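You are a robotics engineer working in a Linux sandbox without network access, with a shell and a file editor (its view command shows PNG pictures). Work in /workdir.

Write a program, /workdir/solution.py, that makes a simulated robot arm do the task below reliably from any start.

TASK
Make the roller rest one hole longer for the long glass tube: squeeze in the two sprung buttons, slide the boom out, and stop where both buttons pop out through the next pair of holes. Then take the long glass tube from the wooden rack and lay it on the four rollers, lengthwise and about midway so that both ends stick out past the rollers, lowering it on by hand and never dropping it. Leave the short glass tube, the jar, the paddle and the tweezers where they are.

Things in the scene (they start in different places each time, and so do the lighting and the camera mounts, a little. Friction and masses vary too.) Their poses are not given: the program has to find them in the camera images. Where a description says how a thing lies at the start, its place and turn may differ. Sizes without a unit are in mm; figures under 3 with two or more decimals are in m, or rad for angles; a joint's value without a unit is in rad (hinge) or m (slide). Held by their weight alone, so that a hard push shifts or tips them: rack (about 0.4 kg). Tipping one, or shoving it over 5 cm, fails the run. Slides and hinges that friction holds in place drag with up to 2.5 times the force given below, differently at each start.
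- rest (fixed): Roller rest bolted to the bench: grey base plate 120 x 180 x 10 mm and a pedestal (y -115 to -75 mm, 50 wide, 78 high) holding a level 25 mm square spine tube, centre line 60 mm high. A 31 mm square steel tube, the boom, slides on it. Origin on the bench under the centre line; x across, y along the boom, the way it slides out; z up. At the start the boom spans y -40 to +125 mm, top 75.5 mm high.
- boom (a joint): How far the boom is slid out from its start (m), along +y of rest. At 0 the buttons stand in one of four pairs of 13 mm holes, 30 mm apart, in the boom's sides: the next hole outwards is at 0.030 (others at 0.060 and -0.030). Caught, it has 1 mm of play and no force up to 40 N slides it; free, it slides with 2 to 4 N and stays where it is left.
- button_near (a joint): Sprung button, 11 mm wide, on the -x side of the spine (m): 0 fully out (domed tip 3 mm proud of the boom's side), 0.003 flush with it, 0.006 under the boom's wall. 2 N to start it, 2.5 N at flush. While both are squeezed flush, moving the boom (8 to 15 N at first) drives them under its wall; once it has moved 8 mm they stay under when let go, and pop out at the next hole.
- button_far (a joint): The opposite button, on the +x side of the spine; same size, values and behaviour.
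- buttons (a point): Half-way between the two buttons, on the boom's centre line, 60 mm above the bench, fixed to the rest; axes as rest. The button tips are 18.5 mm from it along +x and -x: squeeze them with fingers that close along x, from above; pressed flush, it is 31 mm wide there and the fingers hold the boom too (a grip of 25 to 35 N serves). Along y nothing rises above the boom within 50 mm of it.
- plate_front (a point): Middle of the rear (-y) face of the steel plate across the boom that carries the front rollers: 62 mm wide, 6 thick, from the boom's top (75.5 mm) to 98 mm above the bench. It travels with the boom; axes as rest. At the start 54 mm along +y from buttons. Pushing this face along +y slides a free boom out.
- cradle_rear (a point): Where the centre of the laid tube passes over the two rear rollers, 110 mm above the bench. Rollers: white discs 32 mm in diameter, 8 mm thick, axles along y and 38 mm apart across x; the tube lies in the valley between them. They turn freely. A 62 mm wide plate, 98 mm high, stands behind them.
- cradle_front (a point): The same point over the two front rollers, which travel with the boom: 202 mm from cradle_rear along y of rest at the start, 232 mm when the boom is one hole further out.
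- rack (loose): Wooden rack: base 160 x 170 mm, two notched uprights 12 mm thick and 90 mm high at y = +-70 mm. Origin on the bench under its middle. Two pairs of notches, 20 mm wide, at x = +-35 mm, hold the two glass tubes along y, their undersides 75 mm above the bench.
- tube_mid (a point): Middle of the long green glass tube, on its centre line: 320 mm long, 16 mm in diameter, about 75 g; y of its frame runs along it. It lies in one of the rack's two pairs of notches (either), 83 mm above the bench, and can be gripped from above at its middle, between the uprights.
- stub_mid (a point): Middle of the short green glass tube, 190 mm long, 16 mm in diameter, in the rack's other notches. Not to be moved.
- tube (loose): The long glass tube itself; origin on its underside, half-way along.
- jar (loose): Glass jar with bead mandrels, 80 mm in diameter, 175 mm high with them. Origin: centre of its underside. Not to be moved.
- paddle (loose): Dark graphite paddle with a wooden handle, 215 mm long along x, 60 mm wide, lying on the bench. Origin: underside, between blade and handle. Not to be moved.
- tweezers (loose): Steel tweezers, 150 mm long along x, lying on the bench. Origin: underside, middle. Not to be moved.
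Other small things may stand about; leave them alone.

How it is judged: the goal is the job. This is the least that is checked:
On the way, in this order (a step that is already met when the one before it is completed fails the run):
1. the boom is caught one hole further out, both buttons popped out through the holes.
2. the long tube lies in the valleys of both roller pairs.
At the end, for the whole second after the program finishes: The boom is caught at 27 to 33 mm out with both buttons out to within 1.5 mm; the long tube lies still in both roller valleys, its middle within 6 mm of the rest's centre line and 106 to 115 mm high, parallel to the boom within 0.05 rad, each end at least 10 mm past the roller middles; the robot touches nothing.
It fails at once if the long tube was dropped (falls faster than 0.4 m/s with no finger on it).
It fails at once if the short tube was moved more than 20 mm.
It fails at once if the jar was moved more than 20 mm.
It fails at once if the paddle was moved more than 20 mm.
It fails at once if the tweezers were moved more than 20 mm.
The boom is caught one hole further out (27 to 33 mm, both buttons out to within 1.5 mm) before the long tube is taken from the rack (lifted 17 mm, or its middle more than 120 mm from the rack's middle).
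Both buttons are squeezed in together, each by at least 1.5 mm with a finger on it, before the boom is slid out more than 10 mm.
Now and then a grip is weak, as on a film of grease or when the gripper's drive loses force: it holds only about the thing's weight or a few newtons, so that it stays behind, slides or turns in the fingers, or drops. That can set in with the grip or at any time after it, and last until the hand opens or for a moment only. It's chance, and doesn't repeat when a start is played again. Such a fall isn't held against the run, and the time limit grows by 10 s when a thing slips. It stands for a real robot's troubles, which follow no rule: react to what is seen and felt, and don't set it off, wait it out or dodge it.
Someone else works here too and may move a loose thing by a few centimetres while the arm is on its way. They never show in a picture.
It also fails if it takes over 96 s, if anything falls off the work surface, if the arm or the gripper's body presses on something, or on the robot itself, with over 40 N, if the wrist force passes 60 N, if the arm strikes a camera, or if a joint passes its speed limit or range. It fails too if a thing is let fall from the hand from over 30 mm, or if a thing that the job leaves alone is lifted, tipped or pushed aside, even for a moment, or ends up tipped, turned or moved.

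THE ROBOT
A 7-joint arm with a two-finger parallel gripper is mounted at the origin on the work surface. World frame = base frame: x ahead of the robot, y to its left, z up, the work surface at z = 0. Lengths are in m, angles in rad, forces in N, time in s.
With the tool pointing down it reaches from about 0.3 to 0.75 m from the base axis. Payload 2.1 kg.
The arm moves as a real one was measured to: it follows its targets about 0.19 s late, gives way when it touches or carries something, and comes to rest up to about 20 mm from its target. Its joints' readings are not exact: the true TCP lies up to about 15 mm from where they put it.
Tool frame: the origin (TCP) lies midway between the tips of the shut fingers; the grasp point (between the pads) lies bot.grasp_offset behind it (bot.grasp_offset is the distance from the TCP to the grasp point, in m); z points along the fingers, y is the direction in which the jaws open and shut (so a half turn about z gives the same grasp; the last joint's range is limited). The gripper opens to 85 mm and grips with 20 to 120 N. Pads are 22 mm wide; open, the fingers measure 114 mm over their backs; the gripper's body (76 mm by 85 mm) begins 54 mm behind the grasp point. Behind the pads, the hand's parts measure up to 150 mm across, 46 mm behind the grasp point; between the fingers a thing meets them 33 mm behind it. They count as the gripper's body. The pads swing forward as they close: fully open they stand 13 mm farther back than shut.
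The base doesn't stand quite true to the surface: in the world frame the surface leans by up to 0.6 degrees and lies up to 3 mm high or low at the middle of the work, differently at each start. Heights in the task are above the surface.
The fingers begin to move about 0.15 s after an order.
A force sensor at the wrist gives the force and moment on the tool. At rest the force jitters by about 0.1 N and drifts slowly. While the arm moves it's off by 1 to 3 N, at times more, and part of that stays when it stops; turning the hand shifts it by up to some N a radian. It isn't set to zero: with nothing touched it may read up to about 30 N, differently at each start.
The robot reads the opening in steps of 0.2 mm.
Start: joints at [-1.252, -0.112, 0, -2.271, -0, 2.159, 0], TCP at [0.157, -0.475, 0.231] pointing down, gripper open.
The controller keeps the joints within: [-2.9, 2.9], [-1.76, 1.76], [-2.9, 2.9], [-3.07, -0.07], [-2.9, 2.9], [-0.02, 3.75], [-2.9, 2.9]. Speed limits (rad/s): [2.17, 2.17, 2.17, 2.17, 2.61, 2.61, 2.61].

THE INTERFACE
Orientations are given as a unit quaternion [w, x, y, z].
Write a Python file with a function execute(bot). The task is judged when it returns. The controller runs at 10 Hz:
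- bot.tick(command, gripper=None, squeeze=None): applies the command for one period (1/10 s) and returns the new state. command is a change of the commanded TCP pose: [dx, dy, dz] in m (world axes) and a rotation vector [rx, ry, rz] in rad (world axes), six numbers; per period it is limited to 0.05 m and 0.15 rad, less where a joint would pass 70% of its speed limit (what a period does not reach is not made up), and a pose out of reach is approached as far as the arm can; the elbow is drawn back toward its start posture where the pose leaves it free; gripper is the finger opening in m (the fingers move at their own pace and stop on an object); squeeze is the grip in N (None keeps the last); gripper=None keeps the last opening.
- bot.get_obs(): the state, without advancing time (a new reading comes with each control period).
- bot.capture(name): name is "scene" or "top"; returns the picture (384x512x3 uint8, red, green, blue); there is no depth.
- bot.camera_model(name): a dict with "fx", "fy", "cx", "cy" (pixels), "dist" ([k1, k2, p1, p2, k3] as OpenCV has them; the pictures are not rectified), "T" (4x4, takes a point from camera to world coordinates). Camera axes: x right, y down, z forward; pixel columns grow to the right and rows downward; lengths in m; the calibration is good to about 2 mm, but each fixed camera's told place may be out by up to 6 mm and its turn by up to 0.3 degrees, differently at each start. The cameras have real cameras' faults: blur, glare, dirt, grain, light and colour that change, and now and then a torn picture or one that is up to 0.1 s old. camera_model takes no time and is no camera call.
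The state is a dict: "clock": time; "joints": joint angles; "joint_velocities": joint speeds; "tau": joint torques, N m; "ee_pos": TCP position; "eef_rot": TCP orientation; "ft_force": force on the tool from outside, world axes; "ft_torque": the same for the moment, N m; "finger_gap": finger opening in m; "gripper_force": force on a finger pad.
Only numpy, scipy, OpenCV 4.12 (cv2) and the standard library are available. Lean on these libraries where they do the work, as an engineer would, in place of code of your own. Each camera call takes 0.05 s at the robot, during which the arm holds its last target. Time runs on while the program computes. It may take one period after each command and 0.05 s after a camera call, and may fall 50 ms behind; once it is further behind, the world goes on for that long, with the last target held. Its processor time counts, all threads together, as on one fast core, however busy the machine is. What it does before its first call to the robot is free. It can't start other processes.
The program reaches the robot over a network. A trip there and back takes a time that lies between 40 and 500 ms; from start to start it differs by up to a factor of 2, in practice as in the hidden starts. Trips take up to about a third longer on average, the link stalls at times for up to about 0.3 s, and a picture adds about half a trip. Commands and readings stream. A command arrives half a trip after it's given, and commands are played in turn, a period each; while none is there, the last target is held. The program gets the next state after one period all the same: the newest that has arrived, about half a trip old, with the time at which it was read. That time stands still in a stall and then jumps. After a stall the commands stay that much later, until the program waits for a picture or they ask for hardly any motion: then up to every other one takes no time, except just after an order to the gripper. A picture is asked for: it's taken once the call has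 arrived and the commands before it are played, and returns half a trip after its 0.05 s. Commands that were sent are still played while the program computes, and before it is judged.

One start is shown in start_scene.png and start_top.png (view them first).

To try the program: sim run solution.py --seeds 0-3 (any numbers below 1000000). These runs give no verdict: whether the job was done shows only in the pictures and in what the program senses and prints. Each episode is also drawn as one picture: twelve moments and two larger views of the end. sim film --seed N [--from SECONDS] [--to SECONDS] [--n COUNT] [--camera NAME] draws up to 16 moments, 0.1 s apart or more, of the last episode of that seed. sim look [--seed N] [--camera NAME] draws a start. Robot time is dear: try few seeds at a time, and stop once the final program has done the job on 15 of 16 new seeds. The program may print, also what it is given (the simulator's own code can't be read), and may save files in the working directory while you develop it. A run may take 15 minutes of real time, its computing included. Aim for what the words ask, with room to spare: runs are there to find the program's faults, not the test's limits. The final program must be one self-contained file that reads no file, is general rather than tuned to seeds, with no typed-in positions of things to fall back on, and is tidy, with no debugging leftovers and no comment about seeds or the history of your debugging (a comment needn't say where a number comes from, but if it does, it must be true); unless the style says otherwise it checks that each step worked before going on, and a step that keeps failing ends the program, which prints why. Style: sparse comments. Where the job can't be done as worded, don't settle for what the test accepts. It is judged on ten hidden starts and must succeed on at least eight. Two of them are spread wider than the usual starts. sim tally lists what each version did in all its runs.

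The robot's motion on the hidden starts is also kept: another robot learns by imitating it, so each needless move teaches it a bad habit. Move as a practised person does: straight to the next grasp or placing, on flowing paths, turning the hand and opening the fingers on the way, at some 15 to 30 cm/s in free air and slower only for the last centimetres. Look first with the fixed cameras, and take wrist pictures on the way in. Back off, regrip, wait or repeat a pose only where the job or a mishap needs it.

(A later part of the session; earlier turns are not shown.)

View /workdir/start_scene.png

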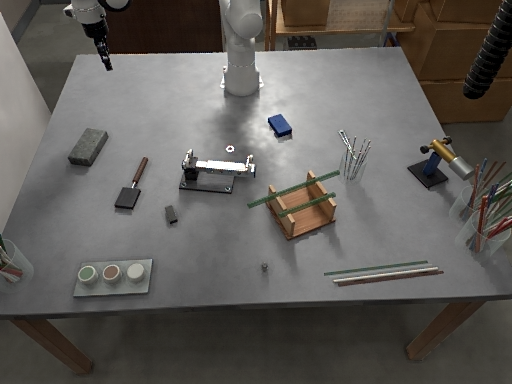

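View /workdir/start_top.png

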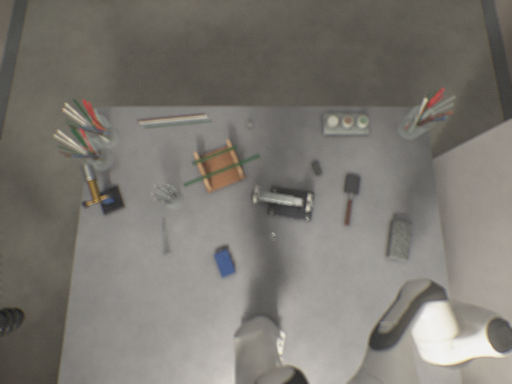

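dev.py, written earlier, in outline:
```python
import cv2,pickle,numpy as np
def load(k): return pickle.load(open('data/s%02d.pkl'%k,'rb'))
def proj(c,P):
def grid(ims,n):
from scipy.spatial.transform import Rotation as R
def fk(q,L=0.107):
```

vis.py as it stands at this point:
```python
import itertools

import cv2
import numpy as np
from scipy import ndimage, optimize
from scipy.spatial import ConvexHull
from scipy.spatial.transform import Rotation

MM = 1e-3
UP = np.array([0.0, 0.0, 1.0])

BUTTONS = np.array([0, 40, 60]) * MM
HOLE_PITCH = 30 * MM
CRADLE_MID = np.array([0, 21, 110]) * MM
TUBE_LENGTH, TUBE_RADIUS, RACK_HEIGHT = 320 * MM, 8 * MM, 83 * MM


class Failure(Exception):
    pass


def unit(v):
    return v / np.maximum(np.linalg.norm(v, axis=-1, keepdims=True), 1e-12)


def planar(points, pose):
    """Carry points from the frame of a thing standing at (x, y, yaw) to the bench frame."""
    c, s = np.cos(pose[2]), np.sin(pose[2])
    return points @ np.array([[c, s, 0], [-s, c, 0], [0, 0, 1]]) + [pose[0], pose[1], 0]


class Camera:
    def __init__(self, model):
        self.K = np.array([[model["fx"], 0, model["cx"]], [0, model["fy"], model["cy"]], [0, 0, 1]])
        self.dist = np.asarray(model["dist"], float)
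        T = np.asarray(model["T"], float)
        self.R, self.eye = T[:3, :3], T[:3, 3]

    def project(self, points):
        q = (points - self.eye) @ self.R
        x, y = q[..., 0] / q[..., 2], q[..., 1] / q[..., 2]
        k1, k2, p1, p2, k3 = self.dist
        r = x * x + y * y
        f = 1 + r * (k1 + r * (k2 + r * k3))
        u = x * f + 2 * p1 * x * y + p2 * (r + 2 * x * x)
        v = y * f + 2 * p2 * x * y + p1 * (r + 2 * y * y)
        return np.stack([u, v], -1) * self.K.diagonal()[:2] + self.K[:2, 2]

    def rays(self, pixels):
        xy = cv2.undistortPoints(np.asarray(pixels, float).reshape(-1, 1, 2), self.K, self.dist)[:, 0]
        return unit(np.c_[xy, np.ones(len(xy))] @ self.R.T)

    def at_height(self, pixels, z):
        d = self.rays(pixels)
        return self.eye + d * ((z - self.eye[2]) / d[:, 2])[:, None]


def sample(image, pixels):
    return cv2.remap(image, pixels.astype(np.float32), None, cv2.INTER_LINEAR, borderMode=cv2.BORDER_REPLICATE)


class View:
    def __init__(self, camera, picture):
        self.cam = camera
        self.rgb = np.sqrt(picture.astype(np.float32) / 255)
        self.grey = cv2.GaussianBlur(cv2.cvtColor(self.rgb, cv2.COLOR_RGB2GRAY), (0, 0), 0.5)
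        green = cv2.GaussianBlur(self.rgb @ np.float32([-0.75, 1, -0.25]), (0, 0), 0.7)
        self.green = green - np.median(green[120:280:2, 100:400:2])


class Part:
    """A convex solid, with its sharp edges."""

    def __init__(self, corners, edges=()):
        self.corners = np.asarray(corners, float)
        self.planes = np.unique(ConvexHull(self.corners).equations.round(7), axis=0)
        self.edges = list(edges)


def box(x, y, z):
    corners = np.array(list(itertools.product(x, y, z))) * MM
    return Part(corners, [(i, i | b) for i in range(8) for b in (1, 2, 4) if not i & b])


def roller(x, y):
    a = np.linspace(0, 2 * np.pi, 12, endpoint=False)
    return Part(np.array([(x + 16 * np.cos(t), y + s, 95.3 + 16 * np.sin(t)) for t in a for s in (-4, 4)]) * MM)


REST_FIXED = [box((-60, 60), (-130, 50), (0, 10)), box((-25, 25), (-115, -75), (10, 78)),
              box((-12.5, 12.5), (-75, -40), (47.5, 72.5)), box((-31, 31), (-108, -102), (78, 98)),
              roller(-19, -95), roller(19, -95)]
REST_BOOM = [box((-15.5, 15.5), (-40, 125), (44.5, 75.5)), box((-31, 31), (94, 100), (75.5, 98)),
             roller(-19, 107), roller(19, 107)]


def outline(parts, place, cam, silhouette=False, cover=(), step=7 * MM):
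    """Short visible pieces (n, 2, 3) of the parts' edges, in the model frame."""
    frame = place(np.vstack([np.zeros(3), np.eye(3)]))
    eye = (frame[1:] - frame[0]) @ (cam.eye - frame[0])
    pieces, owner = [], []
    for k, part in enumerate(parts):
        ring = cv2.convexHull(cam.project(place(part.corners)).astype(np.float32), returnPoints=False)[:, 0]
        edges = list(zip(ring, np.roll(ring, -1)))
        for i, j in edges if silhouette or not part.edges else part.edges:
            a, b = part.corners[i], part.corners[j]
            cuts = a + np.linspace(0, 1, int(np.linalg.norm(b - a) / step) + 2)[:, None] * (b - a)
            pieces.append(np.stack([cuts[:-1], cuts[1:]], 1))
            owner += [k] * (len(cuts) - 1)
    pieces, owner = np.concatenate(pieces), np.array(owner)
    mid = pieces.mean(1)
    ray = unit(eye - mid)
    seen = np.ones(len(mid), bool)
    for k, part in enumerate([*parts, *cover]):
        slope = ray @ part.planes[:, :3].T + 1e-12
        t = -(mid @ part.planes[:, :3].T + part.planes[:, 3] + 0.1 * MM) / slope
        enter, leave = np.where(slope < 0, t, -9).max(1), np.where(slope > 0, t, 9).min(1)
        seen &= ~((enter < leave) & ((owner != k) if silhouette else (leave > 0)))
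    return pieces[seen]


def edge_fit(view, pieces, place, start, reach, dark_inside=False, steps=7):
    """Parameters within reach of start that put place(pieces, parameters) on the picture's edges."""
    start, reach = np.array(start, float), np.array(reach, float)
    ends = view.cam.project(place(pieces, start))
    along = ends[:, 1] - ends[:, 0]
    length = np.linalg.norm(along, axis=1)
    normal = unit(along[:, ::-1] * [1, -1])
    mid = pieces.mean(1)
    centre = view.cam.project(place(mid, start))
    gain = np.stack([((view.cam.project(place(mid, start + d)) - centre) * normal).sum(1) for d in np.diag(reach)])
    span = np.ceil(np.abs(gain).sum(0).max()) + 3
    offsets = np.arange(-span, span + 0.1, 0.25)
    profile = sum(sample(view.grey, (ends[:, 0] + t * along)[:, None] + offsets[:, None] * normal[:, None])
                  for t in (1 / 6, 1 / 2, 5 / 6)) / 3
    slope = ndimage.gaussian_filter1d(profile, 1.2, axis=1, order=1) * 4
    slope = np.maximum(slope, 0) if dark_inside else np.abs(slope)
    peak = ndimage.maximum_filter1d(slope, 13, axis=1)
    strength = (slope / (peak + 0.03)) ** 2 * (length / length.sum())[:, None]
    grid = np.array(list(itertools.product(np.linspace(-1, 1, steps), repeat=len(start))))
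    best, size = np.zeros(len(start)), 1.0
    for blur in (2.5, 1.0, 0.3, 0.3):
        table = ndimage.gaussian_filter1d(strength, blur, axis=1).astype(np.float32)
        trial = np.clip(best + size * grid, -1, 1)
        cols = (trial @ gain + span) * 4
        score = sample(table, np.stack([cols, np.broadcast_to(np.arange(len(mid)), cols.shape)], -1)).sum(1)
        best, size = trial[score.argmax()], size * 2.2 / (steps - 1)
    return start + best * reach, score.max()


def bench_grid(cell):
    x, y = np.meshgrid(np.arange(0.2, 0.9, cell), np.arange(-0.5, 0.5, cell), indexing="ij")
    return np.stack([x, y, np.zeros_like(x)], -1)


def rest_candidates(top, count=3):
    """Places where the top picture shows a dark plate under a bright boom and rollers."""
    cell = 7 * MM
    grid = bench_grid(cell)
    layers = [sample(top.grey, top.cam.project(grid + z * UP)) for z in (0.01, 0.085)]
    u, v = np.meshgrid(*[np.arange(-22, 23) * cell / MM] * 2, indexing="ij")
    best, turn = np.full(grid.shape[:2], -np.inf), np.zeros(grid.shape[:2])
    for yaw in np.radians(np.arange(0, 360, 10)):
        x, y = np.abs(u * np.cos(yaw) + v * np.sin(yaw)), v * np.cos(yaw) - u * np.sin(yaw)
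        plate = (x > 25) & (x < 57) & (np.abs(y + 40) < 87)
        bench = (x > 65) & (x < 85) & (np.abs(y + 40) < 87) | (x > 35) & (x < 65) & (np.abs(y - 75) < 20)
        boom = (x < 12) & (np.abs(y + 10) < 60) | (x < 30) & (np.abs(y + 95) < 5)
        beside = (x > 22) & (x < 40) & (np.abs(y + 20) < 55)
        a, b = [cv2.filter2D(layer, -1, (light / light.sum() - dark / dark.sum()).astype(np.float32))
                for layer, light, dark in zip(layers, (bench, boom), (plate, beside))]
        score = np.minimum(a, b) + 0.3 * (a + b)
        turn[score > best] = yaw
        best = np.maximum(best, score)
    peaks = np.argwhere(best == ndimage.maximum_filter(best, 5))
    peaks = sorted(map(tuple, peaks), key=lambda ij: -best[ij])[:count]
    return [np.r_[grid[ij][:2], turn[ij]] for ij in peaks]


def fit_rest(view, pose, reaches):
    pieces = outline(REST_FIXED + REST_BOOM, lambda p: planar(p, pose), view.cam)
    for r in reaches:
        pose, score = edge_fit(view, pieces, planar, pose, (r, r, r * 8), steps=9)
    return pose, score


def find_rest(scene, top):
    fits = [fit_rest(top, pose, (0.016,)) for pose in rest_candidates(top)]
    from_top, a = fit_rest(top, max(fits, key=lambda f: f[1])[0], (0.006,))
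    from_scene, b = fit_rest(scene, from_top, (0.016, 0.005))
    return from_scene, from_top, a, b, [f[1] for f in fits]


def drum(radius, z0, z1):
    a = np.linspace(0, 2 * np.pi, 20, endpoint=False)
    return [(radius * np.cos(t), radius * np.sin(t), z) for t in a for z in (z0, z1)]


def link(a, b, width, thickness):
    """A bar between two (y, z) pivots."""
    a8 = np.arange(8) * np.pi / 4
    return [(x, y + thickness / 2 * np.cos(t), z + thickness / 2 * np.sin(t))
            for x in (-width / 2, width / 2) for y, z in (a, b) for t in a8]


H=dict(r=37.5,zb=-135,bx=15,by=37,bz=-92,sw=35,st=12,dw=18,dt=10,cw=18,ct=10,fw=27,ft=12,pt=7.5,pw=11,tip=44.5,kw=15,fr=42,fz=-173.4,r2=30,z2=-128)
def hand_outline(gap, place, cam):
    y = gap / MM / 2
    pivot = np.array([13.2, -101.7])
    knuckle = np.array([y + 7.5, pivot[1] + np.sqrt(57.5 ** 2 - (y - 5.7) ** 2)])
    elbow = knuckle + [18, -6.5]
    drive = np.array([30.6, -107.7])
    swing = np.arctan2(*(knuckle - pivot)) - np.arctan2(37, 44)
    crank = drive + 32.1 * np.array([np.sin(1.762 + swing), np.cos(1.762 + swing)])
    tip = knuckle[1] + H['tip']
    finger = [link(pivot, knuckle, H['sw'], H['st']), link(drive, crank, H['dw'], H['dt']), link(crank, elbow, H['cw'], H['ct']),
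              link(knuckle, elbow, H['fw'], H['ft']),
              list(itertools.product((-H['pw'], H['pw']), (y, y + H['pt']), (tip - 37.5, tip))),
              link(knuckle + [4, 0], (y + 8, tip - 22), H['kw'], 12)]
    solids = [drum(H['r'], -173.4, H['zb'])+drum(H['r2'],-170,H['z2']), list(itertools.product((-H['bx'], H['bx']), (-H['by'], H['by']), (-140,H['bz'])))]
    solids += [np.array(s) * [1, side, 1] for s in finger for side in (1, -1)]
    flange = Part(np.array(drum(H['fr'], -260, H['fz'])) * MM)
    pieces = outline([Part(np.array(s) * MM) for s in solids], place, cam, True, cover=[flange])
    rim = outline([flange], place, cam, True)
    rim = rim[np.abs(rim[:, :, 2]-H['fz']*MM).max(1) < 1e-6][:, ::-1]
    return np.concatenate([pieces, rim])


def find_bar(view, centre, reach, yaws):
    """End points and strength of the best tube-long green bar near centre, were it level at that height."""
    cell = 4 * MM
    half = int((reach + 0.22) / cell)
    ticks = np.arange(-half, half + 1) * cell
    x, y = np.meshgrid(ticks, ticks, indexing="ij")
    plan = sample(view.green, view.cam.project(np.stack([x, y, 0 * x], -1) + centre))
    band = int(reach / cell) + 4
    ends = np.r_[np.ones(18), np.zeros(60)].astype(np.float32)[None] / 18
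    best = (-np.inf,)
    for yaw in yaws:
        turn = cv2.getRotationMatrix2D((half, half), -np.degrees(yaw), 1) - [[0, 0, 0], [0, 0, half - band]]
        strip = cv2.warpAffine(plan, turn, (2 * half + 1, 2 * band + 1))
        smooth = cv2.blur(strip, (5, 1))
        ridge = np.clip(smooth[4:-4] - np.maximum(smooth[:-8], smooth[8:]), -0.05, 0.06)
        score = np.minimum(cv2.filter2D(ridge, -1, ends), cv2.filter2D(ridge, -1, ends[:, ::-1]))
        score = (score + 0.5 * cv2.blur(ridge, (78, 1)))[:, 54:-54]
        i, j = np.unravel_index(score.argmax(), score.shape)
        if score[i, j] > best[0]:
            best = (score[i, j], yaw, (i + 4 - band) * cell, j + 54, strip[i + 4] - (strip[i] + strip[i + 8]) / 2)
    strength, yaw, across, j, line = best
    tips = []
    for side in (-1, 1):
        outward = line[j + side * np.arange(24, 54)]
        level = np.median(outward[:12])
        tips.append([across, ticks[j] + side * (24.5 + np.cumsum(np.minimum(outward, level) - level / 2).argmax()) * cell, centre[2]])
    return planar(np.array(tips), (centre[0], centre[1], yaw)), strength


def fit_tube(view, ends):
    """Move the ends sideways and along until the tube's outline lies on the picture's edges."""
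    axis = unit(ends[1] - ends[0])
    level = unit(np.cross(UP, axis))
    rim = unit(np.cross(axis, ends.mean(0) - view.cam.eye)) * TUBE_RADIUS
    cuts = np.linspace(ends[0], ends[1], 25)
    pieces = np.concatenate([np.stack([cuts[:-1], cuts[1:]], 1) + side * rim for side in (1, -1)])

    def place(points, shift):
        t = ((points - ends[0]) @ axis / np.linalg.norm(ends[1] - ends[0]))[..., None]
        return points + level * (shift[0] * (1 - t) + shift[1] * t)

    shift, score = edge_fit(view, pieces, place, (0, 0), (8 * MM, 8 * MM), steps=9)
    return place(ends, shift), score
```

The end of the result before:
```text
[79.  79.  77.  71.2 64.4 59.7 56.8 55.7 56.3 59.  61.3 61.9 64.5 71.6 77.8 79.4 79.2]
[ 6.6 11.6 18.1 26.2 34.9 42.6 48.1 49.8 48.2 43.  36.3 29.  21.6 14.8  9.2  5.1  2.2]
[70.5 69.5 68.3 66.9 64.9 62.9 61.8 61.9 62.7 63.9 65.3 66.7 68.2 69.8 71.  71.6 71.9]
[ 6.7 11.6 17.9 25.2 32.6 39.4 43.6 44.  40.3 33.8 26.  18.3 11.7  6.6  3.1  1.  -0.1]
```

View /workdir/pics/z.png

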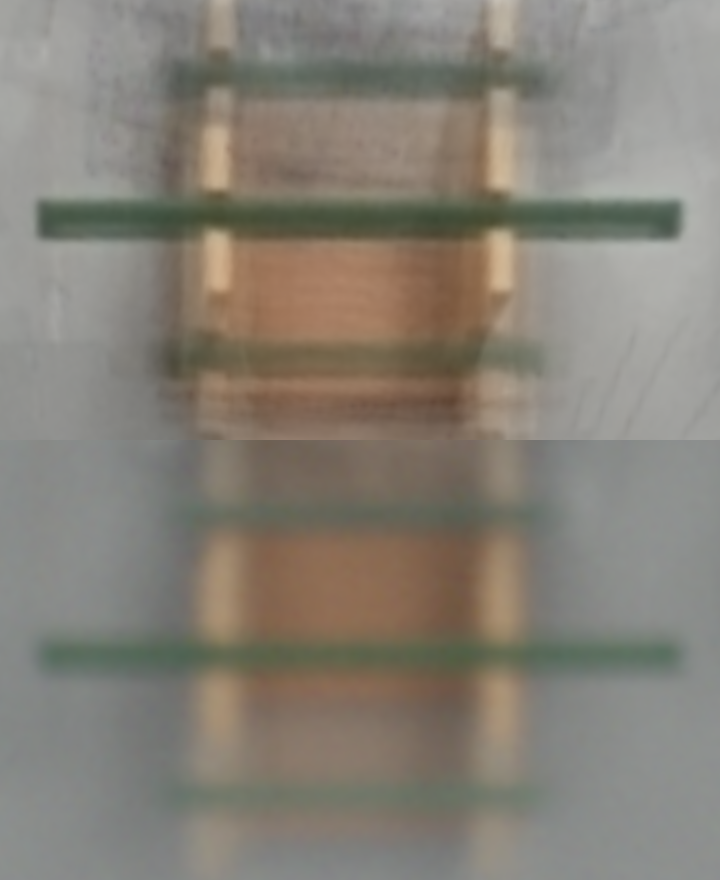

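```bash
cd /workdir; cat > p1.py <<'E'
"""Lengthen the roller rest by one hole, then lay the long glass tube on its rollers.

Things are located in the bench frame (z = 0 on the surface). Looks at the hand and the grip on
the boom tie that frame to the arm's own readings.
"""
import copy
import itertools
from collections import deque, namedtuple

import cv2
import numpy as np
from scipy import ndimage, optimize
from scipy.spatial import ConvexHull
from scipy.spatial.transform import Rotation

MM = 1e-3
UP = np.array([0.0, 0.0, 1.0])
PERIOD = 0.1

BUTTONS = np.array([0, 40, 60]) * MM
CRADLE_MID = np.array([0, 21, 110]) * MM
REST_MID = np.array([0, 0, 50]) * MM
HAND_MID = np.array([0, 0, -90]) * MM
HOLE_PITCH = 30 * MM
TUBE_LENGTH, TUBE_RADIUS, NOTCH_HEIGHT = 320 * MM, 8 * MM, 83 * MM
WORK_CENTRE = np.array([0.55, 0.0, 0.0])

BOOM_OPENING, TUBE_OPENING = 62 * MM, 46 * MM
BOOM_GRIP, TUBE_GRIP = 33.0, 35.0
TRIES = 4

Pose = namedtuple("Pose", "pos rot")


class Failure(Exception):
    pass


# Geometry

def unit(v):
    return v / np.maximum(np.linalg.norm(v, axis=-1, keepdims=True), 1e-12)


def turn(rotvec):
    return cv2.Rodrigues(np.asarray(rotvec, float))[0]


def moved(pose, twist):
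    return Pose(pose.pos + twist[:3], turn(twist[3:]) @ pose.rot)


def twist_to(pose, start):
    return np.r_[pose.pos - start.pos, Rotation.from_matrix(pose.rot @ start.rot.T).as_rotvec()]


def raised(pose, height):
    return Pose(pose.pos + height * UP, pose.rot)


def planar(points, place):
    """Carry points from the frame of a thing standing at (x, y, yaw) to the bench frame."""
    c, s = np.cos(place[2]), np.sin(place[2])
    return points @ np.array([[c, s, 0], [-s, c, 0], [0, 0, 1]]) + [place[0], place[1], 0]


def heading(place):
    return np.array([-np.sin(place[2]), np.cos(place[2]), 0])


class Part:
    """A convex solid (corners in mm), with its sharp edges if it has any."""

    def __init__(self, corners, edges=()):
        self.corners = np.asarray(corners, float) * MM
        self.planes = np.unique(ConvexHull(self.corners).equations.round(7), axis=0)
        self.edges = list(edges)

    def clearance(self, points):
        return (points @ self.planes[:, :3].T + self.planes[:, 3]).max(1).min()


def box(x, y, z):
    return Part(list(itertools.product(x, y, z)), [(i, i | b) for i in range(8) for b in (1, 2, 4) if not i & b])


def circle(radius, count):
    a = np.linspace(0, 2 * np.pi, count, endpoint=False)
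    return radius * np.c_[np.cos(a), np.sin(a)]


def roller(x, y):
    return Part([(x + u, y + side, 95.3 + v) for u, v in circle(16, 12) for side in (-4, 4)])


def drum(radius, z0, z1):
    return Part([(u, v, z) for u, v in circle(radius, 20) for z in (z0, z1)])


def link(a, b, width, thickness):
    """A finger link between two (y, z) pivots."""
    return [(x, y + u, z + v) for x in (-width / 2, width / 2) for y, z in (a, b) for u, v in circle(thickness / 2, 8)]


def hand_parts(gap):
    """The gripper in the tool frame, its finger linkages set to this opening."""
    y = gap / MM / 2
    pivot, drive = np.array([13.2, -101.7]), np.array([30.6, -107.7])
    knuckle = np.array([y + 7.5, pivot[1] + np.sqrt(57.5 ** 2 - (y - 5.7) ** 2)])
    elbow = knuckle + [18, -6.5]
    swing = np.arctan2(*(knuckle - pivot)) + 1.063
    crank = drive + 32.1 * np.array([np.sin(swing), np.cos(swing)])
    tip = knuckle[1] + 44.5
    finger = [link(pivot, knuckle, 35, 10), link(drive, crank, 15, 12), link(crank, elbow, 22, 11),
              link(knuckle, elbow, 22, 14), link(knuckle + [4, 0], (y + 8, tip - 22), 13, 12),
              list(itertools.product((-11, 11), (y, y + 8), (tip - 37.5, tip)))]
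    return HAND_BODY + [Part(np.array(part) * [1, side, 1]) for part in finger for side in (1, -1)]


HAND_BODY = [drum(37, -173.4, -125), box((-13, 13), (-35, 35), (-140, -88))]
FLANGE = drum(42, -260, -173.4)
REST_FIXED = [box((-60, 60), (-130, 50), (0, 10)), box((-25, 25), (-115, -75), (10, 78)),
              box((-12.5, 12.5), (-75, -40), (47.5, 72.5)), box((-31, 31), (-108, -102), (78, 98)),
              roller(-19, -95), roller(19, -95)]
BOOM = [box((-15.5, 15.5), (-40, 125), (44.5, 75.5)), box((-31, 31), (94, 100), (75.5, 98)),
        roller(-19, 107), roller(19, 107)]
RACK = [box((-80, 80), (-85, 85), (0, 12)), box((-80, 80), (-76, -64), (0, 90)), box((-80, 80), (64, 76), (0, 90))]


# Vision

class Camera:
    def __init__(self, model):
        self.K = np.array([[model["fx"], 0, model["cx"]], [0, model["fy"], model["cy"]], [0, 0, 1]])
        self.dist = np.asarray(model["dist"], float)
        T = np.asarray(model["T"], float)
        self.rot, self.eye = T[:3, :3], T[:3, 3]

    def project(self, points):
        q = (points - self.eye) @ self.rot
        x, y = q[..., 0] / q[..., 2], q[..., 1] / q[..., 2]
        k1, k2, p1, p2, k3 = self.dist
        r = x * x + y * y
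        f = 1 + r * (k1 + r * (k2 + r * k3))
        u = x * f + 2 * p1 * x * y + p2 * (r + 2 * x * x)
        v = y * f + 2 * p2 * x * y + p1 * (r + 2 * y * y)
        return np.stack([u, v], -1) * self.K.diagonal()[:2] + self.K[:2, 2]


def sample(image, pixels):
    return cv2.remap(image, pixels.astype(np.float32), None, cv2.INTER_LINEAR, borderMode=cv2.BORDER_REPLICATE)


class View:
    def __init__(self, camera, picture):
        self.cam = camera
        rgb = np.sqrt(picture.astype(np.float32) / 255)
        self.grey = cv2.GaussianBlur(cv2.cvtColor(rgb, cv2.COLOR_RGB2GRAY), (0, 0), 0.5)
        green = cv2.GaussianBlur(cv2.transform(rgb, np.float32([[-0.75, 1, -0.25]])), (0, 0), 0.7)
        self.green = green - np.median(green[::4, ::4])


def outline(parts, place, cam, silhouette=False, cover=()):
    """Short visible pieces (n, 2, 3) of the parts' edges, in the model frame."""
    frame = place(np.vstack([np.zeros(3), np.eye(3)]))
    eye = (frame[1:] - frame[0]) @ (cam.eye - frame[0])
    pieces, owner = [], []
    for k, part in enumerate(parts):
        edges = part.edges
        if silhouette or not edges:
            ring = cv2.convexHull(cam.project(place(part.corners)).astype(np.float32), returnPoints=False)[:, 0]
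            edges = zip(ring, np.roll(ring, -1))
        for i, j in edges:
            a, b = part.corners[i], part.corners[j]
            cuts = a + np.linspace(0, 1, int(np.linalg.norm(b - a) / (7 * MM)) + 2)[:, None] * (b - a)
            pieces.append(np.stack([cuts[:-1], cuts[1:]], 1))
            owner += [k] * (len(cuts) - 1)
    pieces, owner = np.concatenate(pieces), np.array(owner)
    mid = pieces.mean(1)
    ray = unit(eye - mid)
    seen = np.ones(len(mid), bool)
    for k, part in enumerate([*parts, *cover]):
        slope = ray @ part.planes[:, :3].T + 1e-12
        t = -(mid @ part.planes[:, :3].T + part.planes[:, 3] + 0.1 * MM) / slope
        enter, leave = np.where(slope < 0, t, -9).max(1), np.where(slope > 0, t, 9).min(1)
        seen &= ~((enter < leave) & ((owner != k) if silhouette else (leave > 0)))
    return pieces[seen]


def edge_fit(view, pieces, place, start, reach, steps=9, dark_inside=False):
    """Parameters within reach of start that put place(pieces, parameters) on the picture's edges, and a score."""
    start, reach = np.array(start, float), np.array(reach, float)
    ends = view.cam.project(place(pieces, start))
    along = ends[:, 1] - ends[:, 0]
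    length = np.linalg.norm(along, axis=1)
    normal = unit(along[:, ::-1] * [1, -1])
    mid = pieces.mean(1)
    centre = view.cam.project(place(mid, start))
    gain = np.stack([((view.cam.project(place(mid, start + d)) - centre) * normal).sum(1) for d in np.diag(reach)])
    span = np.ceil(np.abs(gain).sum(0).max()) + 3
    offsets = np.arange(-span, span + 0.1, 0.25)
    profile = sum(sample(view.grey, (ends[:, 0] + t * along)[:, None] + offsets[:, None] * normal[:, None])
                  for t in (1 / 6, 1 / 2, 5 / 6)) / 3
    slope = ndimage.gaussian_filter1d(profile, 1.2, axis=1, order=1) * 4
    slope = np.maximum(slope, 0) if dark_inside else np.abs(slope)
    peak = ndimage.maximum_filter1d(slope, 13, axis=1)
    strength = (slope / (peak + 0.03)) ** 2 * (length / length.sum())[:, None]
    grid = np.array(list(itertools.product(np.linspace(-1, 1, steps), repeat=len(start))))
    best, size = np.zeros(len(start)), 1.0
    for blur in (2.5, 1.0, 0.3):
        table = ndimage.gaussian_filter1d(strength, blur, axis=1).astype(np.float32)
        trial = np.clip(best + size * grid, -1, 1)
        cols = (trial @ gain + span) * 4
        score = sample(table, np.stack([cols, np.broadcast_to(np.arange(len(mid)), cols.shape)], -1)).sum(1)
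        best, size = trial[score.argmax()], size * 2.2 / (steps - 1)
    return start + best * reach, score.max()


def rest_candidates(top):
    """Places where the top picture shows a dark plate under a bright boom and rollers."""
    cell = 7 * MM
    gx, gy = np.meshgrid(np.arange(-0.35, 0.35, cell), np.arange(-0.5, 0.5, cell), indexing="ij")
    grid = WORK_CENTRE + np.stack([gx, gy, 0 * gx], -1)
    layers = [sample(top.grey, top.cam.project(grid + z * UP)) for z in (0.01, 0.085)]
    u, v = np.meshgrid(*[np.arange(-22, 23) * cell / MM] * 2, indexing="ij")
    best, best_yaw = np.full(gx.shape, -np.inf), np.zeros(gx.shape)
    for yaw in np.radians(np.arange(-180, 180, 10)):
        x, y = np.abs(u * np.cos(yaw) + v * np.sin(yaw)), v * np.cos(yaw) - u * np.sin(yaw)
        plate = (x > 25) & (x < 57) & (np.abs(y + 40) < 87)
        bench = (x > 65) & (x < 85) & (np.abs(y + 40) < 87) | (x > 35) & (x < 65) & (np.abs(y - 75) < 20)
        boom = (x < 12) & (np.abs(y + 10) < 60) | (x < 30) & (np.abs(y + 95) < 5)
        beside = (x > 22) & (x < 40) & (np.abs(y + 20) < 55)
        a, b = [cv2.filter2D(layer, -1, (light / light.sum() - dark / dark.sum()).astype(np.float32))
                for layer, light, dark in zip(layers, (bench, boom), (plate, beside))]
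        score = np.minimum(a, b) + 0.3 * (a + b)
        best_yaw[score > best] = yaw
        best = np.maximum(best, score)
    peaks = sorted(map(tuple, np.argwhere(best == ndimage.maximum_filter(best, 5))), key=lambda ij: -best[ij])
    return [np.r_[grid[ij][:2], best_yaw[ij]] for ij in peaks[:4]]


def fit_rest(view, place, reach, steps=9):
    pieces = outline(REST_FIXED + BOOM, lambda p: planar(p, place), view.cam)
    return edge_fit(view, pieces, planar, place, reach, steps)


def find_rest(scene, top):
    """The rest's (x, y, yaw) as each camera sees it, and the weaker of the two scores."""
    fits = []
    for place in rest_candidates(top):
        from_top, a = fit_rest(top, place, (0.016, 0.016, 0.13), 7)
        if not fits or a > 0.75 * max(fit[3] for fit in fits):
            from_scene, b = fit_rest(scene, from_top, (0.024, 0.018, 0.07), 11)
            fits.append((a + b, from_scene, from_top, a))
    _, from_scene, from_top, _ = max(fits, key=lambda fit: fit[0])
    from_scene, b = fit_rest(scene, from_scene, (0.004, 0.004, 0.03), 7)
    from_top, a = fit_rest(top, from_top, (0.005, 0.005, 0.04), 7)
    return from_scene, from_top, min(a, b)


def fit_hand(view, pose, gap):
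    """The pixel at which HAND_MID is seen, the hand being expected at this pose, and a score."""
    def place(points):
        return points @ pose.rot.T + pose.pos

    rim = outline([FLANGE], place, view.cam, True)
    rim = rim[rim[:, :, 2].min(1) > FLANGE.corners[:, 2].max() - MM][:, ::-1]
    pieces = place(np.concatenate([outline(hand_parts(gap), place, view.cam, True, [FLANGE]), rim]))
    sideways = view.cam.rot[:, :2].T
    shift, score = edge_fit(view, pieces, lambda p, s: p + s @ sideways, (0, 0), (0.028, 0.028), 23, True)
    return view.cam.project(place(HAND_MID) + shift @ sideways), score


def fit_travel(view, rest):
    """How far the boom is slid out, from the edges that run across it, and a score."""
    pieces = outline(BOOM, lambda p: planar(p + [0, HOLE_PITCH, 0], rest), view.cam)
    pieces = pieces[np.abs(pieces[:, 1, 1] - pieces[:, 0, 1]) < MM]
    travel, score = edge_fit(view, pieces, lambda p, t: planar(p + [0, t[0], 0], rest), [HOLE_PITCH], [0.036], 49)
    return travel[0], score


def find_bar(view, centre, reach, yaws):
    """End points and strength of the best tube-long green bar near centre, were it level at that height."""
    cell = 4 * MM
    half, band = int((reach + 0.22) / cell), int(reach / cell) + 4
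    ticks = np.arange(-half, half + 1) * cell
    x, y = np.meshgrid(ticks, ticks, indexing="ij")
    plan = sample(view.green, view.cam.project(np.stack([x, y, 0 * x], -1) + centre))
    one_end = np.float32(np.r_[np.ones(18), np.zeros(60)] / 18)[None]
    best = (-np.inf,)
    for yaw in yaws:
        warp = cv2.getRotationMatrix2D((half, half), -np.degrees(yaw), 1) - [[0, 0, 0], [0, 0, half - band]]
        strip = cv2.warpAffine(plan, warp, (2 * half + 1, 2 * band + 1))
        smooth = cv2.blur(strip, (5, 1))
        ridge = np.clip(smooth[4:-4] - np.maximum(smooth[:-8], smooth[8:]), -0.05, 0.06)
        score = np.minimum(cv2.filter2D(ridge, -1, one_end), cv2.filter2D(ridge, -1, one_end[:, ::-1]))
        score = (score + 0.5 * cv2.blur(ridge, (78, 1)))[:, 54:-54]
        i, j = np.unravel_index(score.argmax(), score.shape)
        if score[i, j] > best[0]:
            best = (score[i, j], yaw, (i + 4 - band) * cell, j + 54, strip[i + 4] - (strip[i] + strip[i + 8]) / 2)
    strength, yaw, across, j, line = best
    ends = []
    for side in (-1, 1):
        outward = line[j + side * np.arange(24, 54)]
        level = np.median(outward[:12])
        extent = 24.5 + np.cumsum(np.minimum(outward, level) - level / 2).argmax()
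        ends.append([across, ticks[j] + side * extent * cell, centre[2]])
    return planar(np.array(ends), (centre[0], centre[1], yaw)), strength


def fit_tube(view, ends):
    """Shift each end sideways until the tube's outline lies on the picture's edges."""
    span = ends[1] - ends[0]
    sideways = unit(np.cross(UP, span))
    rim = unit(np.cross(span, ends.mean(0) - view.cam.eye)) * TUBE_RADIUS
    cuts = np.linspace(ends[0], ends[1], 25)
    pieces = np.concatenate([np.stack([cuts[:-1], cuts[1:]], 1) + side * rim for side in (1, -1)])

    def place(points, shift):
        t = ((points - ends[0]) @ span / (span @ span))[..., None]
        return points + sideways * (shift[0] * (1 - t) + shift[1] * t)

    return place(ends, edge_fit(view, pieces, place, (0, 0), (9 * MM, 9 * MM), 11)[0])


def yaw_of(ends):
    dx, dy, _ = ends[1] - ends[0]
    return np.arctan2(-dx, dy)


def level_tube(view, centre, reach, yaw=0.0, yaw_reach=np.pi / 2):
    """End points of the long tube if it is seen lying level at the height of centre, else None."""
    ends, strength = find_bar(view, centre, reach, yaw + np.arange(-yaw_reach, yaw_reach, 0.035))
    if strength > 0.022 and abs(np.linalg.norm(ends[1] - ends[0]) - TUBE_LENGTH) < 0.03:
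        return fit_tube(view, ends)
    return None


def loose_tube(views, centre):
    """End points of the long tube lying anyhow near centre, from both cameras, else None."""
    best, best_strength = None, 0.03
    for lead, other in (views, views[::-1]):
        first, a = find_bar(lead, centre, 0.22, np.radians(np.arange(-90, 90, 2.0)))
        second, b = find_bar(other, first.mean(0), 0.08, yaw_of(first) + np.radians(np.arange(-40, 40, 2.0)))
        if a + b < best_strength:
            continue
        bars = [(view.cam, fit_tube(view, ends)) for view, ends in ((lead, first), (other, second))]

        def ends_of(x):
            return x[:3] + np.outer([-0.5, 0.5], heading((0, 0, x[3])) * np.cos(x[4]) + UP * np.sin(x[4])) * TUBE_LENGTH

        def misfit(x):
            ends = ends_of(x)
            out = [np.minimum(ends[:, 2] - TUBE_RADIUS, 0) / MM]
            for cam, bar in bars:
                seen = cam.project(bar)
                along = unit(seen[1] - seen[0])
                error = cam.project(ends) - seen
                out += [error @ (along[::-1] * [1, -1]) / 0.6, error @ along / 2.5]
            return np.concatenate(out)

        fit = optimize.least_squares(misfit, np.r_[first.mean(0), yaw_of(first), 0], loss="soft_l1", x_scale=0.01)
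        if fit.cost < 12:
            best, best_strength = ends_of(fit.x), a + b
    return best
E
cat > p2.py <<'E'


# The arm

DH = [(0, 0.333, 0), (0, 0, -1), (0, 0.316, 1), (0.0825, 0, 1), (-0.0825, 0.384, -1), (0, 0, 1), (0.088, 0.107, 1)]
TOOL_LENGTH = 0.1734
JOINT_FRICTION = np.array([0.8, 1.15, 0.7, 1.05, 0.55, 0.72, 0.4])
JOINT_STIFFNESS = np.diag([28.0, 19, 53, 14, 28, 30, 10])
FLANGE_STIFFNESS = np.diag([620.0] * 3 + [12.0] * 3)


def kinematics(joints):
    """The TCP pose, and the Jacobians of the TCP and of the flange."""
    T, frames = np.eye(4), []
    for (a, d, twist), q in zip(DH, joints):
        c, s, ca, sa = np.cos(q), np.sin(q), 1 - abs(twist), twist
        T = T @ [[c, -s, 0, a], [s * ca, c * ca, -sa, -sa * d], [s * sa, c * sa, ca, ca * d], [0, 0, 0, 1]]
        frames.append(T[:3])
    axes, origins = np.array(frames)[:, :, 2], np.array(frames)[:, :, 3]
    tcp = origins[-1] + TOOL_LENGTH * axes[-1]
    return Pose(tcp, T[:3, :3]), *[np.hstack([np.cross(axes, p - origins), axes]).T for p in (tcp, origins[-1])]


def posture(pose, joints):
    """Joint angles, near the given ones, that reach a pose."""
    for _ in range(6):
        now, jacobian, _ = kinematics(joints)
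        joints = joints + np.linalg.lstsq(jacobian, twist_to(pose, now), rcond=0.02)[0]
    return joints


def read_pose(obs):
    return Pose(np.array(obs["ee_pos"]), Rotation.from_quat(obs["eef_rot"], scalar_first=True).as_matrix())


def trajectory(start, goal, via=(), speed=0.28, creep=0.0, turning=(0.0, 0.85)):
    """One pose per period along a rounded path: the last `creep` metres slowly, the turn within a share of the way."""
    corners = np.array([start.pos, *via, goal.pos])
    marks = np.r_[0, np.cumsum(np.linalg.norm(np.diff(corners, axis=0), axis=1) + 1e-6)]
    count = max(int(marks[-1] / MM), 12)
    points = np.stack([np.interp(np.linspace(0, marks[-1], count), marks, c) for c in corners.T], 1)
    padded = np.pad(points, ((60, 60), (0, 0)), "reflect", reflect_type="odd")
    points = ndimage.gaussian_filter1d(padded, 14, axis=0)[60:-60]
    rotvec = twist_to(goal, start)[3:]
    share = np.clip((np.linspace(0, 1, count) - turning[0]) / (turning[1] - turning[0]), 0, 1)
    share = share * share * (3 - 2 * share)
    ds = np.linalg.norm(np.diff(points, axis=0), axis=1)
    s = np.cumsum(ds) - ds / 2
    left = ds.sum() - s
    v = np.minimum(np.sqrt(1.2 * np.minimum(s, 0.7 * left)) + 1e-3, speed)
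    if creep:
        v = np.minimum(v, np.sqrt(0.035 ** 2 + 0.7 * np.maximum(left - creep, 0)))
    times = np.r_[0, np.cumsum(np.maximum(ds / v, np.diff(share) * np.linalg.norm(rotvec) / 1.0) + 1e-6)]
    at = np.linspace(0, times[-1], int(np.ceil(times[-1] / PERIOD)) + 1)[1:]
    table = np.stack([np.interp(at, times, c) for c in (*points.T, share)], 1)
    return [Pose(row[:3], turn(rotvec * row[3]) @ start.rot) for row in table]


class Arm:
    """Follows poses given in the arm's own readings, making up for joint friction and sag."""

    def __init__(self, bot):
        self.bot = bot
        self.obs = bot.get_obs()
        self.target = self.aim = self.sent = self.pose
        self.aims = deque([self.aim] * 14, maxlen=14)
        self.trim, self.drag = np.zeros(6), np.zeros(7)
        self.lag = 5.0
        self.opening = self.squeeze = None

    @property
    def pose(self):
        return read_pose(self.obs)

    @property
    def force(self):
        return np.array(self.obs["ft_force"])

    @property
    def gap(self):
        return self.obs["finger_gap"]

    def fingers(self, opening, squeeze=None):
        self.opening, self.squeeze = opening, squeeze

    def step(self, target, free=True, load=np.zeros(3)):
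        """One period toward target; `load` is a force to lean on, `free` allows learning the sag."""
        aim = moved(target, self.trim)
        _, jacobian, flange = kinematics(self.obs["joints"])
        self.drag = np.clip(self.drag + np.linalg.pinv(jacobian) @ twist_to(aim, self.aim) / 0.003, -1, 1)
        torque = 0.85 * JOINT_FRICTION * self.drag + load @ jacobian[:3]
        stiffness = JOINT_STIFFNESS + flange.T @ FLANGE_STIFFNESS @ flange
        order = moved(aim, jacobian @ np.linalg.solve(stiffness, torque))
        self.obs = self.bot.tick(twist_to(order, self.sent), gripper=self.opening, squeeze=self.squeeze)
        self.target, self.aim, self.sent = target, aim, order
        self.aims.appendleft(aim)
        if free:
            self.learn_sag()

    def learn_sag(self):
        pose = self.pose
        k = int(round(self.lag))
        motion = twist_to(self.aims[max(k - 2, 0)], self.aims[k + 2]) / (4 * PERIOD)
        speed = np.linalg.norm(motion[:3])
        if speed > 0.12:
            nearest = np.argmin([np.linalg.norm(aim.pos - pose.pos) for aim in self.aims])
            self.lag += 0.3 * (np.clip(nearest, 2, 10) - self.lag)
        elif np.linalg.norm(motion[3:]) < 0.15:
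            change = twist_to(self.aims[k], pose) - self.trim
            if speed > 0.012:
                change[:3] -= motion[:3] * (change[:3] @ motion[:3]) / speed ** 2
            self.trim += 0.25 * change

    def follow(self, poses, stop=lambda: False, free=True):
        """Run through the poses; False if `stop` cut it short."""
        for pose in poses:
            self.step(pose, free)
            if stop():
                return False
        return True

    def hold(self, periods, until=lambda: False, free=True):
        return not self.follow([self.target] * periods, until, free)

    def settle(self, tolerance, stop=lambda: False):
        def there():
            error = self.pose.pos - self.target.pos
            return stop() or np.linalg.norm(error[:2]) < tolerance and abs(error[2]) < 2.5 * MM

        if not there():
            self.hold(18, there)

    def give_way(self):
        """Take the present pose as the target, so that the arm leans on nothing."""
        self.target = self.pose

    def close(self, squeeze):
        self.fingers(0.0, squeeze)
        gaps = deque([self.gap], maxlen=2)
        start, clock = self.gap, self.obs["clock"]
        for _ in range(25):
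            self.step(self.target, free=False)
            if self.obs["clock"] > clock + 0.04:
                clock = self.obs["clock"]
                gaps.append(self.gap)
                if self.gap < start - 5 * MM and np.ptp(gaps) < 0.7 * MM:
                    break
        return self.gap

    def picture(self, name):
        picture = self.bot.capture(name)
        self.obs = self.bot.get_obs()
        self.aims.extendleft([self.aim] * int(self.lag - 1))
        return picture


# What is known of cameras, bench and arm

class Survey:
    """Least-squares estimate of the cameras' errors, the bench's lean, the joints' offsets and the rest's place."""

    CAMERA = {"scene": slice(0, 6), "top": slice(6, 12)}
    BENCH, JOINTS, REST = slice(12, 15), slice(15, 22), slice(22, 24)
    SPREAD = np.r_[([0.003] * 3 + [0.0025] * 3) * 2, 0.005, 0.005, 0.002, [0.005] * 7, 1.0, 1.0]

    def __init__(self, bot):
        self.told = {name: Camera(bot.camera_model(name)) for name in self.CAMERA}
        self.x = np.zeros(len(self.SPREAD))
        self.rest_yaw = 0.0
        self.misfits = []

    @property
    def rest(self):
        return np.r_[self.x[self.REST], self.rest_yaw]

    def bench(self, x):
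        roll, pitch, height = x[self.BENCH]
        rot = turn([roll, pitch, 0])
        return Pose(WORK_CENTRE + height * UP - rot @ WORK_CENTRE, rot)

    def on_bench(self, pose, x):
        bench = self.bench(x)
        return Pose((pose.pos - bench.pos) @ bench.rot, bench.rot.T @ pose.rot)

    def camera(self, name, x=None):
        x = self.x if x is None else x
        cam = copy.copy(self.told[name])
        cam.eye, cam.rot = self.on_bench(moved(Pose(cam.eye, cam.rot), x[self.CAMERA[name]]), x)
        return cam

    def hand(self, obs):
        """The hand's pose on the bench, as a function of the estimate."""
        pose, jacobian = read_pose(obs), kinematics(obs["joints"])[1]
        return lambda x: self.on_bench(moved(pose, jacobian @ x[self.JOINTS]), x)

    def reading(self, pose, joints):
        """What the arm will read when the hand is at this pose on the bench."""
        bench = self.bench(self.x)
        pose = Pose(bench.rot @ pose.pos + bench.pos, bench.rot @ pose.rot)
        return moved(pose, -kinematics(posture(pose, joints))[1] @ self.x[self.JOINTS])

    def add(self, misfit):
        self.misfits.append(misfit)

        def residuals(x):
            return np.concatenate([x / self.SPREAD, *[f(x) for f in self.misfits]])

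        for _ in range(2):
            slope = optimize.approx_fprime(self.x, residuals, 1e-6)
            self.x = self.x - np.linalg.lstsq(slope, residuals(self.x), rcond=None)[0]

    def saw_rest(self, from_scene, from_top):
        self.x[self.REST], self.rest_yaw = from_scene[:2], from_scene[2]
        seen = [(name, self.camera(name).project(planar(REST_MID, place)), noise)
                for name, place, noise in (("scene", from_scene, 0.25), ("top", from_top, 0.7))]
        self.add(lambda x: np.concatenate([(self.camera(name, x).project(REST_MID + np.r_[x[self.REST], 0]) - pixel)
                                           / noise for name, pixel, noise in seen]))

    def saw_hand(self, obs, pixel):
        hand = self.hand(obs)

        def misfit(x):
            pose = hand(x)
            return (self.camera("scene", x).project(pose.pos + pose.rot @ HAND_MID) - pixel) / 0.3

        self.add(misfit)

    def gripped_boom(self, obs, grasp_offset):
        hand, across = self.hand(obs), np.cross(heading(self.rest), UP)

        def misfit(x):
            pose = hand(x)
            return [(pose.pos - grasp_offset * pose.rot[:, 2] - np.r_[x[self.REST], 0]) @ across / (0.6 * MM)]

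        self.add(misfit)
E
cat > p3.py <<'E'


# The job

class Job:
    def __init__(self, bot):
        self.survey = Survey(bot)
        self.arm = Arm(bot)
        self.grasp_offset = bot.grasp_offset
        self.home = self.arm.target
        self.tube = self.rack = None

    def view(self, name):
        return View(self.survey.camera(name), self.arm.picture(name))

    def hand(self):
        return self.survey.hand(self.arm.obs)(self.survey.x)

    def grasp_pose(self, point, axis):
        """The reading that puts the grasp point on a bar, from above, the jaws closing across it."""
        joints = self.arm.obs["joints"]
        down = unit(axis * axis[2] - UP)
        poses = [Pose(point + self.grasp_offset * down, np.c_[x, np.cross(down, x), down]) for x in (axis, -axis)]
        poses.sort(key=lambda pose: -pose.rot[:, 0] @ self.arm.target.rot[:, 0])
        within_range = abs(posture(poses[0], joints)[6]) < 2.75
        return self.survey.reading(poses[0 if within_range else 1], joints)

    def travel(self, goal, height, **style):
        """Go to goal by way of at least this height, coming down on it from above."""
        start = self.arm.target
        run = (goal.pos - start.pos) * [1, 1, 0]
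        lean = run * min(0.25, 0.03 / (np.linalg.norm(run) + 1e-9))
        via = [np.r_[start.pos[:2], height]] if start.pos[2] < height - 0.01 else []
        via.append(np.r_[goal.pos[:2], max(height, goal.pos[2])] - lean)
        via.append(goal.pos + UP * max(height - goal.pos[2], 0) / 2)
        self.arm.follow(trajectory(start, goal, via, turning=(0.15 if len(via) > 2 else 0, 0.85), **style))

    def look_at_hand(self):
        """A scene picture with the hand at rest, which also places the hand on the bench."""
        self.arm.hold(2)
        for _ in range(3):
            view = self.view("scene")
            pixel, score = fit_hand(view, self.hand(), self.arm.gap)
            if score > 0.2:
                self.survey.saw_hand(self.arm.obs, pixel)
                view.cam = self.survey.camera("scene")
                return view
        raise Failure("the hand can't be made out in the scene camera")

    def descend(self, goal, tolerance):
        """Lower the open fingers round something; False, and back up, if they meet anything."""
        arm = self.arm
        start, idle = arm.target, arm.force

        def bumped():
            return (arm.force - idle)[2] > 8

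        via = [goal.pos + UP * (start.pos[2] - goal.pos[2]) * 0.7]
        if arm.follow(trajectory(start, goal, via, speed=0.1, creep=0.006, turning=(0, 0.4)), bumped):
            arm.settle(tolerance, bumped)
        if bumped():
            arm.follow(trajectory(arm.target, start), free=False)
            return False
        return True

    def look_over_bench(self):
        for _ in range(3):
            scene, top = self.view("scene"), self.view("top")
            from_scene, from_top, score = find_rest(scene, top)
            self.tube = level_tube(scene, WORK_CENTRE + NOTCH_HEIGHT * UP, 0.3)
            if score > 0.15 and self.tube is not None:
                self.survey.saw_rest(from_scene, from_top)
                return
        raise Failure("the roller rest or the long tube can't be found")

    def boom_grasp(self, travel):
        """Over the buttons, or on a free boom over a hole that ends one pitch away from them."""
        shift = travel if travel < HOLE_PITCH else travel - 2 * HOLE_PITCH
        rest = self.survey.rest
        return self.grasp_pose(planar(BUTTONS + [0, max(shift - 2 * MM, 0) if shift > 0 else shift, 5 * MM], rest),
                               heading(rest))

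    def slide(self, direction, distance):
        """Draw the gripped boom along until it is felt to catch; False if it slips, sticks or runs past."""
        arm = self.arm
        start, idle = arm.target, arm.force
        lead, pull, caught = 0.0, 0.0, False
        history = deque(maxlen=5)
        for _ in range(90):
            arm.step(Pose(start.pos + direction * min(lead, distance), start.rot), False, direction * pull)
            gone = (arm.pose.pos - start.pos) @ direction
            felt = (idle - arm.force) @ direction
            history.append((arm.obs["clock"], gone, felt))
            if gone > distance + 9 * MM or pull > 48:
                break
            elapsed, advance, rise = np.subtract(history[-1], history[0])
            if gone > distance - 5 * MM and elapsed > 0.25 and advance < 1.5 * MM and rise > 4 and felt > 14:
                caught = True
                break
            if lead < min(distance, gone + 0.02):
                lead += 3 * MM
            else:
                pull += 1.8
        arm.give_way()
        return caught

    def lengthen_rest(self):
        arm, survey = self.arm, self.survey
        arm.fingers(BOOM_OPENING)
        self.travel(raised(self.boom_grasp(0), 0.058), 0.19)
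        self.look_at_hand()
        travel = 0.0
        for _ in range(TRIES):
            if not self.descend(self.boom_grasp(travel), 2.5 * MM):
                self.look_at_hand()
                continue
            caught = False
            if 27 * MM < arm.close(BOOM_GRIP) < 35 * MM:
                arm.give_way()
                gripping = arm.obs
                caught = self.slide(heading(survey.rest) * np.sign(HOLE_PITCH - travel), abs(HOLE_PITCH - travel))
                arm.hold(3, free=False)
            arm.fingers(BOOM_OPENING)
            arm.hold(2, free=False)
            travel, score = fit_travel(self.view("scene"), survey.rest)
            if caught and abs(travel - HOLE_PITCH) < 3.5 * MM:
                survey.gripped_boom(gripping, self.grasp_offset)
                return
        raise Failure("the boom doesn't catch in the next hole")

    def lay_tube(self):
        arm = self.arm
        arm.fingers(TUBE_OPENING)
        self.travel(raised(self.grasp_pose(self.tube.mean(0), unit(self.tube[1] - self.tube[0])), 0.05), 0.16)
        view = self.look_at_hand()
        self.tube = level_tube(view, self.tube.mean(0), 0.07, yaw_of(self.tube), 0.4)
        self.descend(self.grasp_pose(self.tube.mean(0) + 2 * MM * UP, unit(self.tube[1] - self.tube[0])), 1 * MM)
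        arm.close(TUBE_GRIP)
        rest = self.survey.rest
        goal = self.grasp_pose(planar(CRADLE_MID, rest) + 2 * MM * UP, heading(rest))
        self.travel(raised(goal, 0.0), 0.17, creep=0.02)
        idle = arm.force
        arm.follow([raised(goal, -i * 1.5 * MM) for i in range(1, 7)], free=False)
        arm.hold(8, free=False)
        arm.fingers(TUBE_OPENING)
        arm.hold(4, free=False)
        arm.follow(trajectory(arm.target, raised(arm.target, 0.08)))
        self.view("scene")


def execute(bot):
    job = Job(bot)
    try:
        job.look_over_bench()
        job.lengthen_rest()
        job.lay_tube()
    except Failure as failure:
        print("Stopped:", failure)
E
cat > wrap.py <<'E'


import pickle, os
np.set_printoptions(precision=1, suppress=True, linewidth=200)
LOG={'ticks':[],'shots':[],'ev':[]}; _J={}
def _say(*a):
    t=_J['job'].arm.obs['clock']; LOG['ev'].append((len(LOG['ticks']),a)); print('%.1f'%t,*a)
def _spy(name,fmt,cls=None):
    f=getattr(cls,name) if cls else globals()[name]
    def g(*a,**k):
        r=f(*a,**k); _say(name,fmt(r,a)); return r
    setattr(cls,name,g) if cls else globals().__setitem__(name,g)
_st=Arm.step
def _step(s,target,free=True,load=np.zeros(3)):
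    _st(s,target,free,load); LOG['ticks'].append(dict(obs=s.obs,target=tuple(target),trim=s.trim.copy(),lag=s.lag,load=load,opening=s.opening,free=free))
Arm.step=_step
_pi=Arm.picture
def _pic(s,n):
    im=_pi(s,n); sv=_J['job'].survey; LOG['shots'].append(dict(name=n,im=im,obs=s.obs,x=sv.x.copy(),rest=sv.rest,tick=len(LOG['ticks']))); return im
Arm.picture=_pic
_in=Job.__init__
def _init(s,b): _J['job']=s; _in(s,b)
Job.__init__=_init
_e=lambda a:twist_to(a.pose,a.target)*1e3
_spy('find_rest',lambda r,a:(r[0]*1e3,(r[1]-r[0])*1e3,round(float(r[2]),2)))
_spy('fit_hand',lambda r,a:(r[0]-a[0].cam.project(a[1].pos+a[1].rot@HAND_MID),round(float(r[1]),2),'err',_e(_J['job'].arm)))
_spy('fit_travel',lambda r,a:'%.1f %.2f'%(r[0]*1e3,r[1]))
_spy('find_bar',lambda r,a:'%s yaw %.3f len %.0f str %.3f'%(r[0].mean(0)*1e3,yaw_of(r[0]),np.linalg.norm(r[0][1]-r[0][0])*1e3,r[1]))
_spy('loose_tube',lambda r,a:None if r is None else (r*1e3).ravel())
_spy('descend',lambda r,a:(r,_e(a[0].arm)),Job)
_spy('slide',lambda r,a:r,Job)
_cl=Arm.close
def _close(s,q):
    p,f=s.pose,s.force; r=_cl(s,q); _say('close gap %.1f F %.0f'%(r*1e3,s.obs['gripper_force']),'moved',twist_to(s.pose,p)*1e3,'dF',s.force-f); return r
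Arm.close=_close
_ex=execute
def execute(bot):
    LOG['cam']={n:bot.camera_model(n) for n in('scene','top')}
    try: _ex(bot)
    finally:
        k='%06d'%int(LOG['cam']['scene']['T'][0,3]*1e6%1e6); LOG['x']=_J['job'].survey.x; LOG['rest']=_J['job'].survey.rest
        pickle.dump(LOG,open('data/r%s.pkl'%k,'wb')); print('KEY',k)
E
cat > go.sh <<'E'
cat p1.py p2.py p3.py > solution.py; cat solution.py wrap.py $2 > dbg.py
sim run dbg.py --seeds $1 > last.txt; sed 's/array//g; /printed:/d; s/ (forces smoothed.*limit)//' last.txt
python3 - <<'P'
import re,os
for l in open('last.txt'):
    m=re.match(r'seed (\d+):',l)
    if m: s=int(m[1])
    m=re.search(r'KEY (\d+)',l)
    if m: os.replace('data/r%s.pkl'%m[1],'data/run%d.pkl'%s)
P
E
cat > tr.py <<'E'
from dev import *
import sys
from solution import *
L=pickle.load(open('data/run%s.pkl'%sys.argv[1],'rb'));a,b=map(float,sys.argv[2:4]);ev={}
for i,e in L['ev']:ev.setdefault(i,[]).append(e[0])
f0=L['ticks'][0]['obs']['ft_force']
for i,t in enumerate(L['ticks']):
    o=t['obs']
    if a<=o['clock']<=b:print('%.2f'%o['clock'],t['target'][0]*1e3,o['ee_pos']*1e3,twist_to(read_pose(o),Pose(*t['target']))[3:]*1e3,'tr',t['trim'][:3]*1e3,'L%.0f'%np.linalg.norm(t['load']),'F',o['ft_force']-f0,'%.1f %.0f'%(o['finger_gap']*1e3,o['gripper_force']),*ev.get(i+1,[]))
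E
cat p1.py p2.py p3.py > solution.py; python3 -c "
from dev import *
from solution import *
import time
for k in range(16):
    d=load(k);t=time.process_time();V=[View(Camera(d['cam'][n]),d['img'][n]) for n in('scene','top')];r=find_rest(*V);t1=time.process_time();e=level_tube(V[0],WORK_CENTRE+.083*UP,.3);t2=time.process_time()
    print(k,r[0]*1e3,(r[1]-r[0])*1e3,'%.2f %.2f %.2f'%(r[2],t1-t,t2-t1),np.array(fit_travel(V[0],r[0]))*1e3,loose_tube(V,e.mean(0)*[1,1,.6])[:,2]*1e3)
" && bash go.sh 7 && python3 tr.py 7 0 99
```

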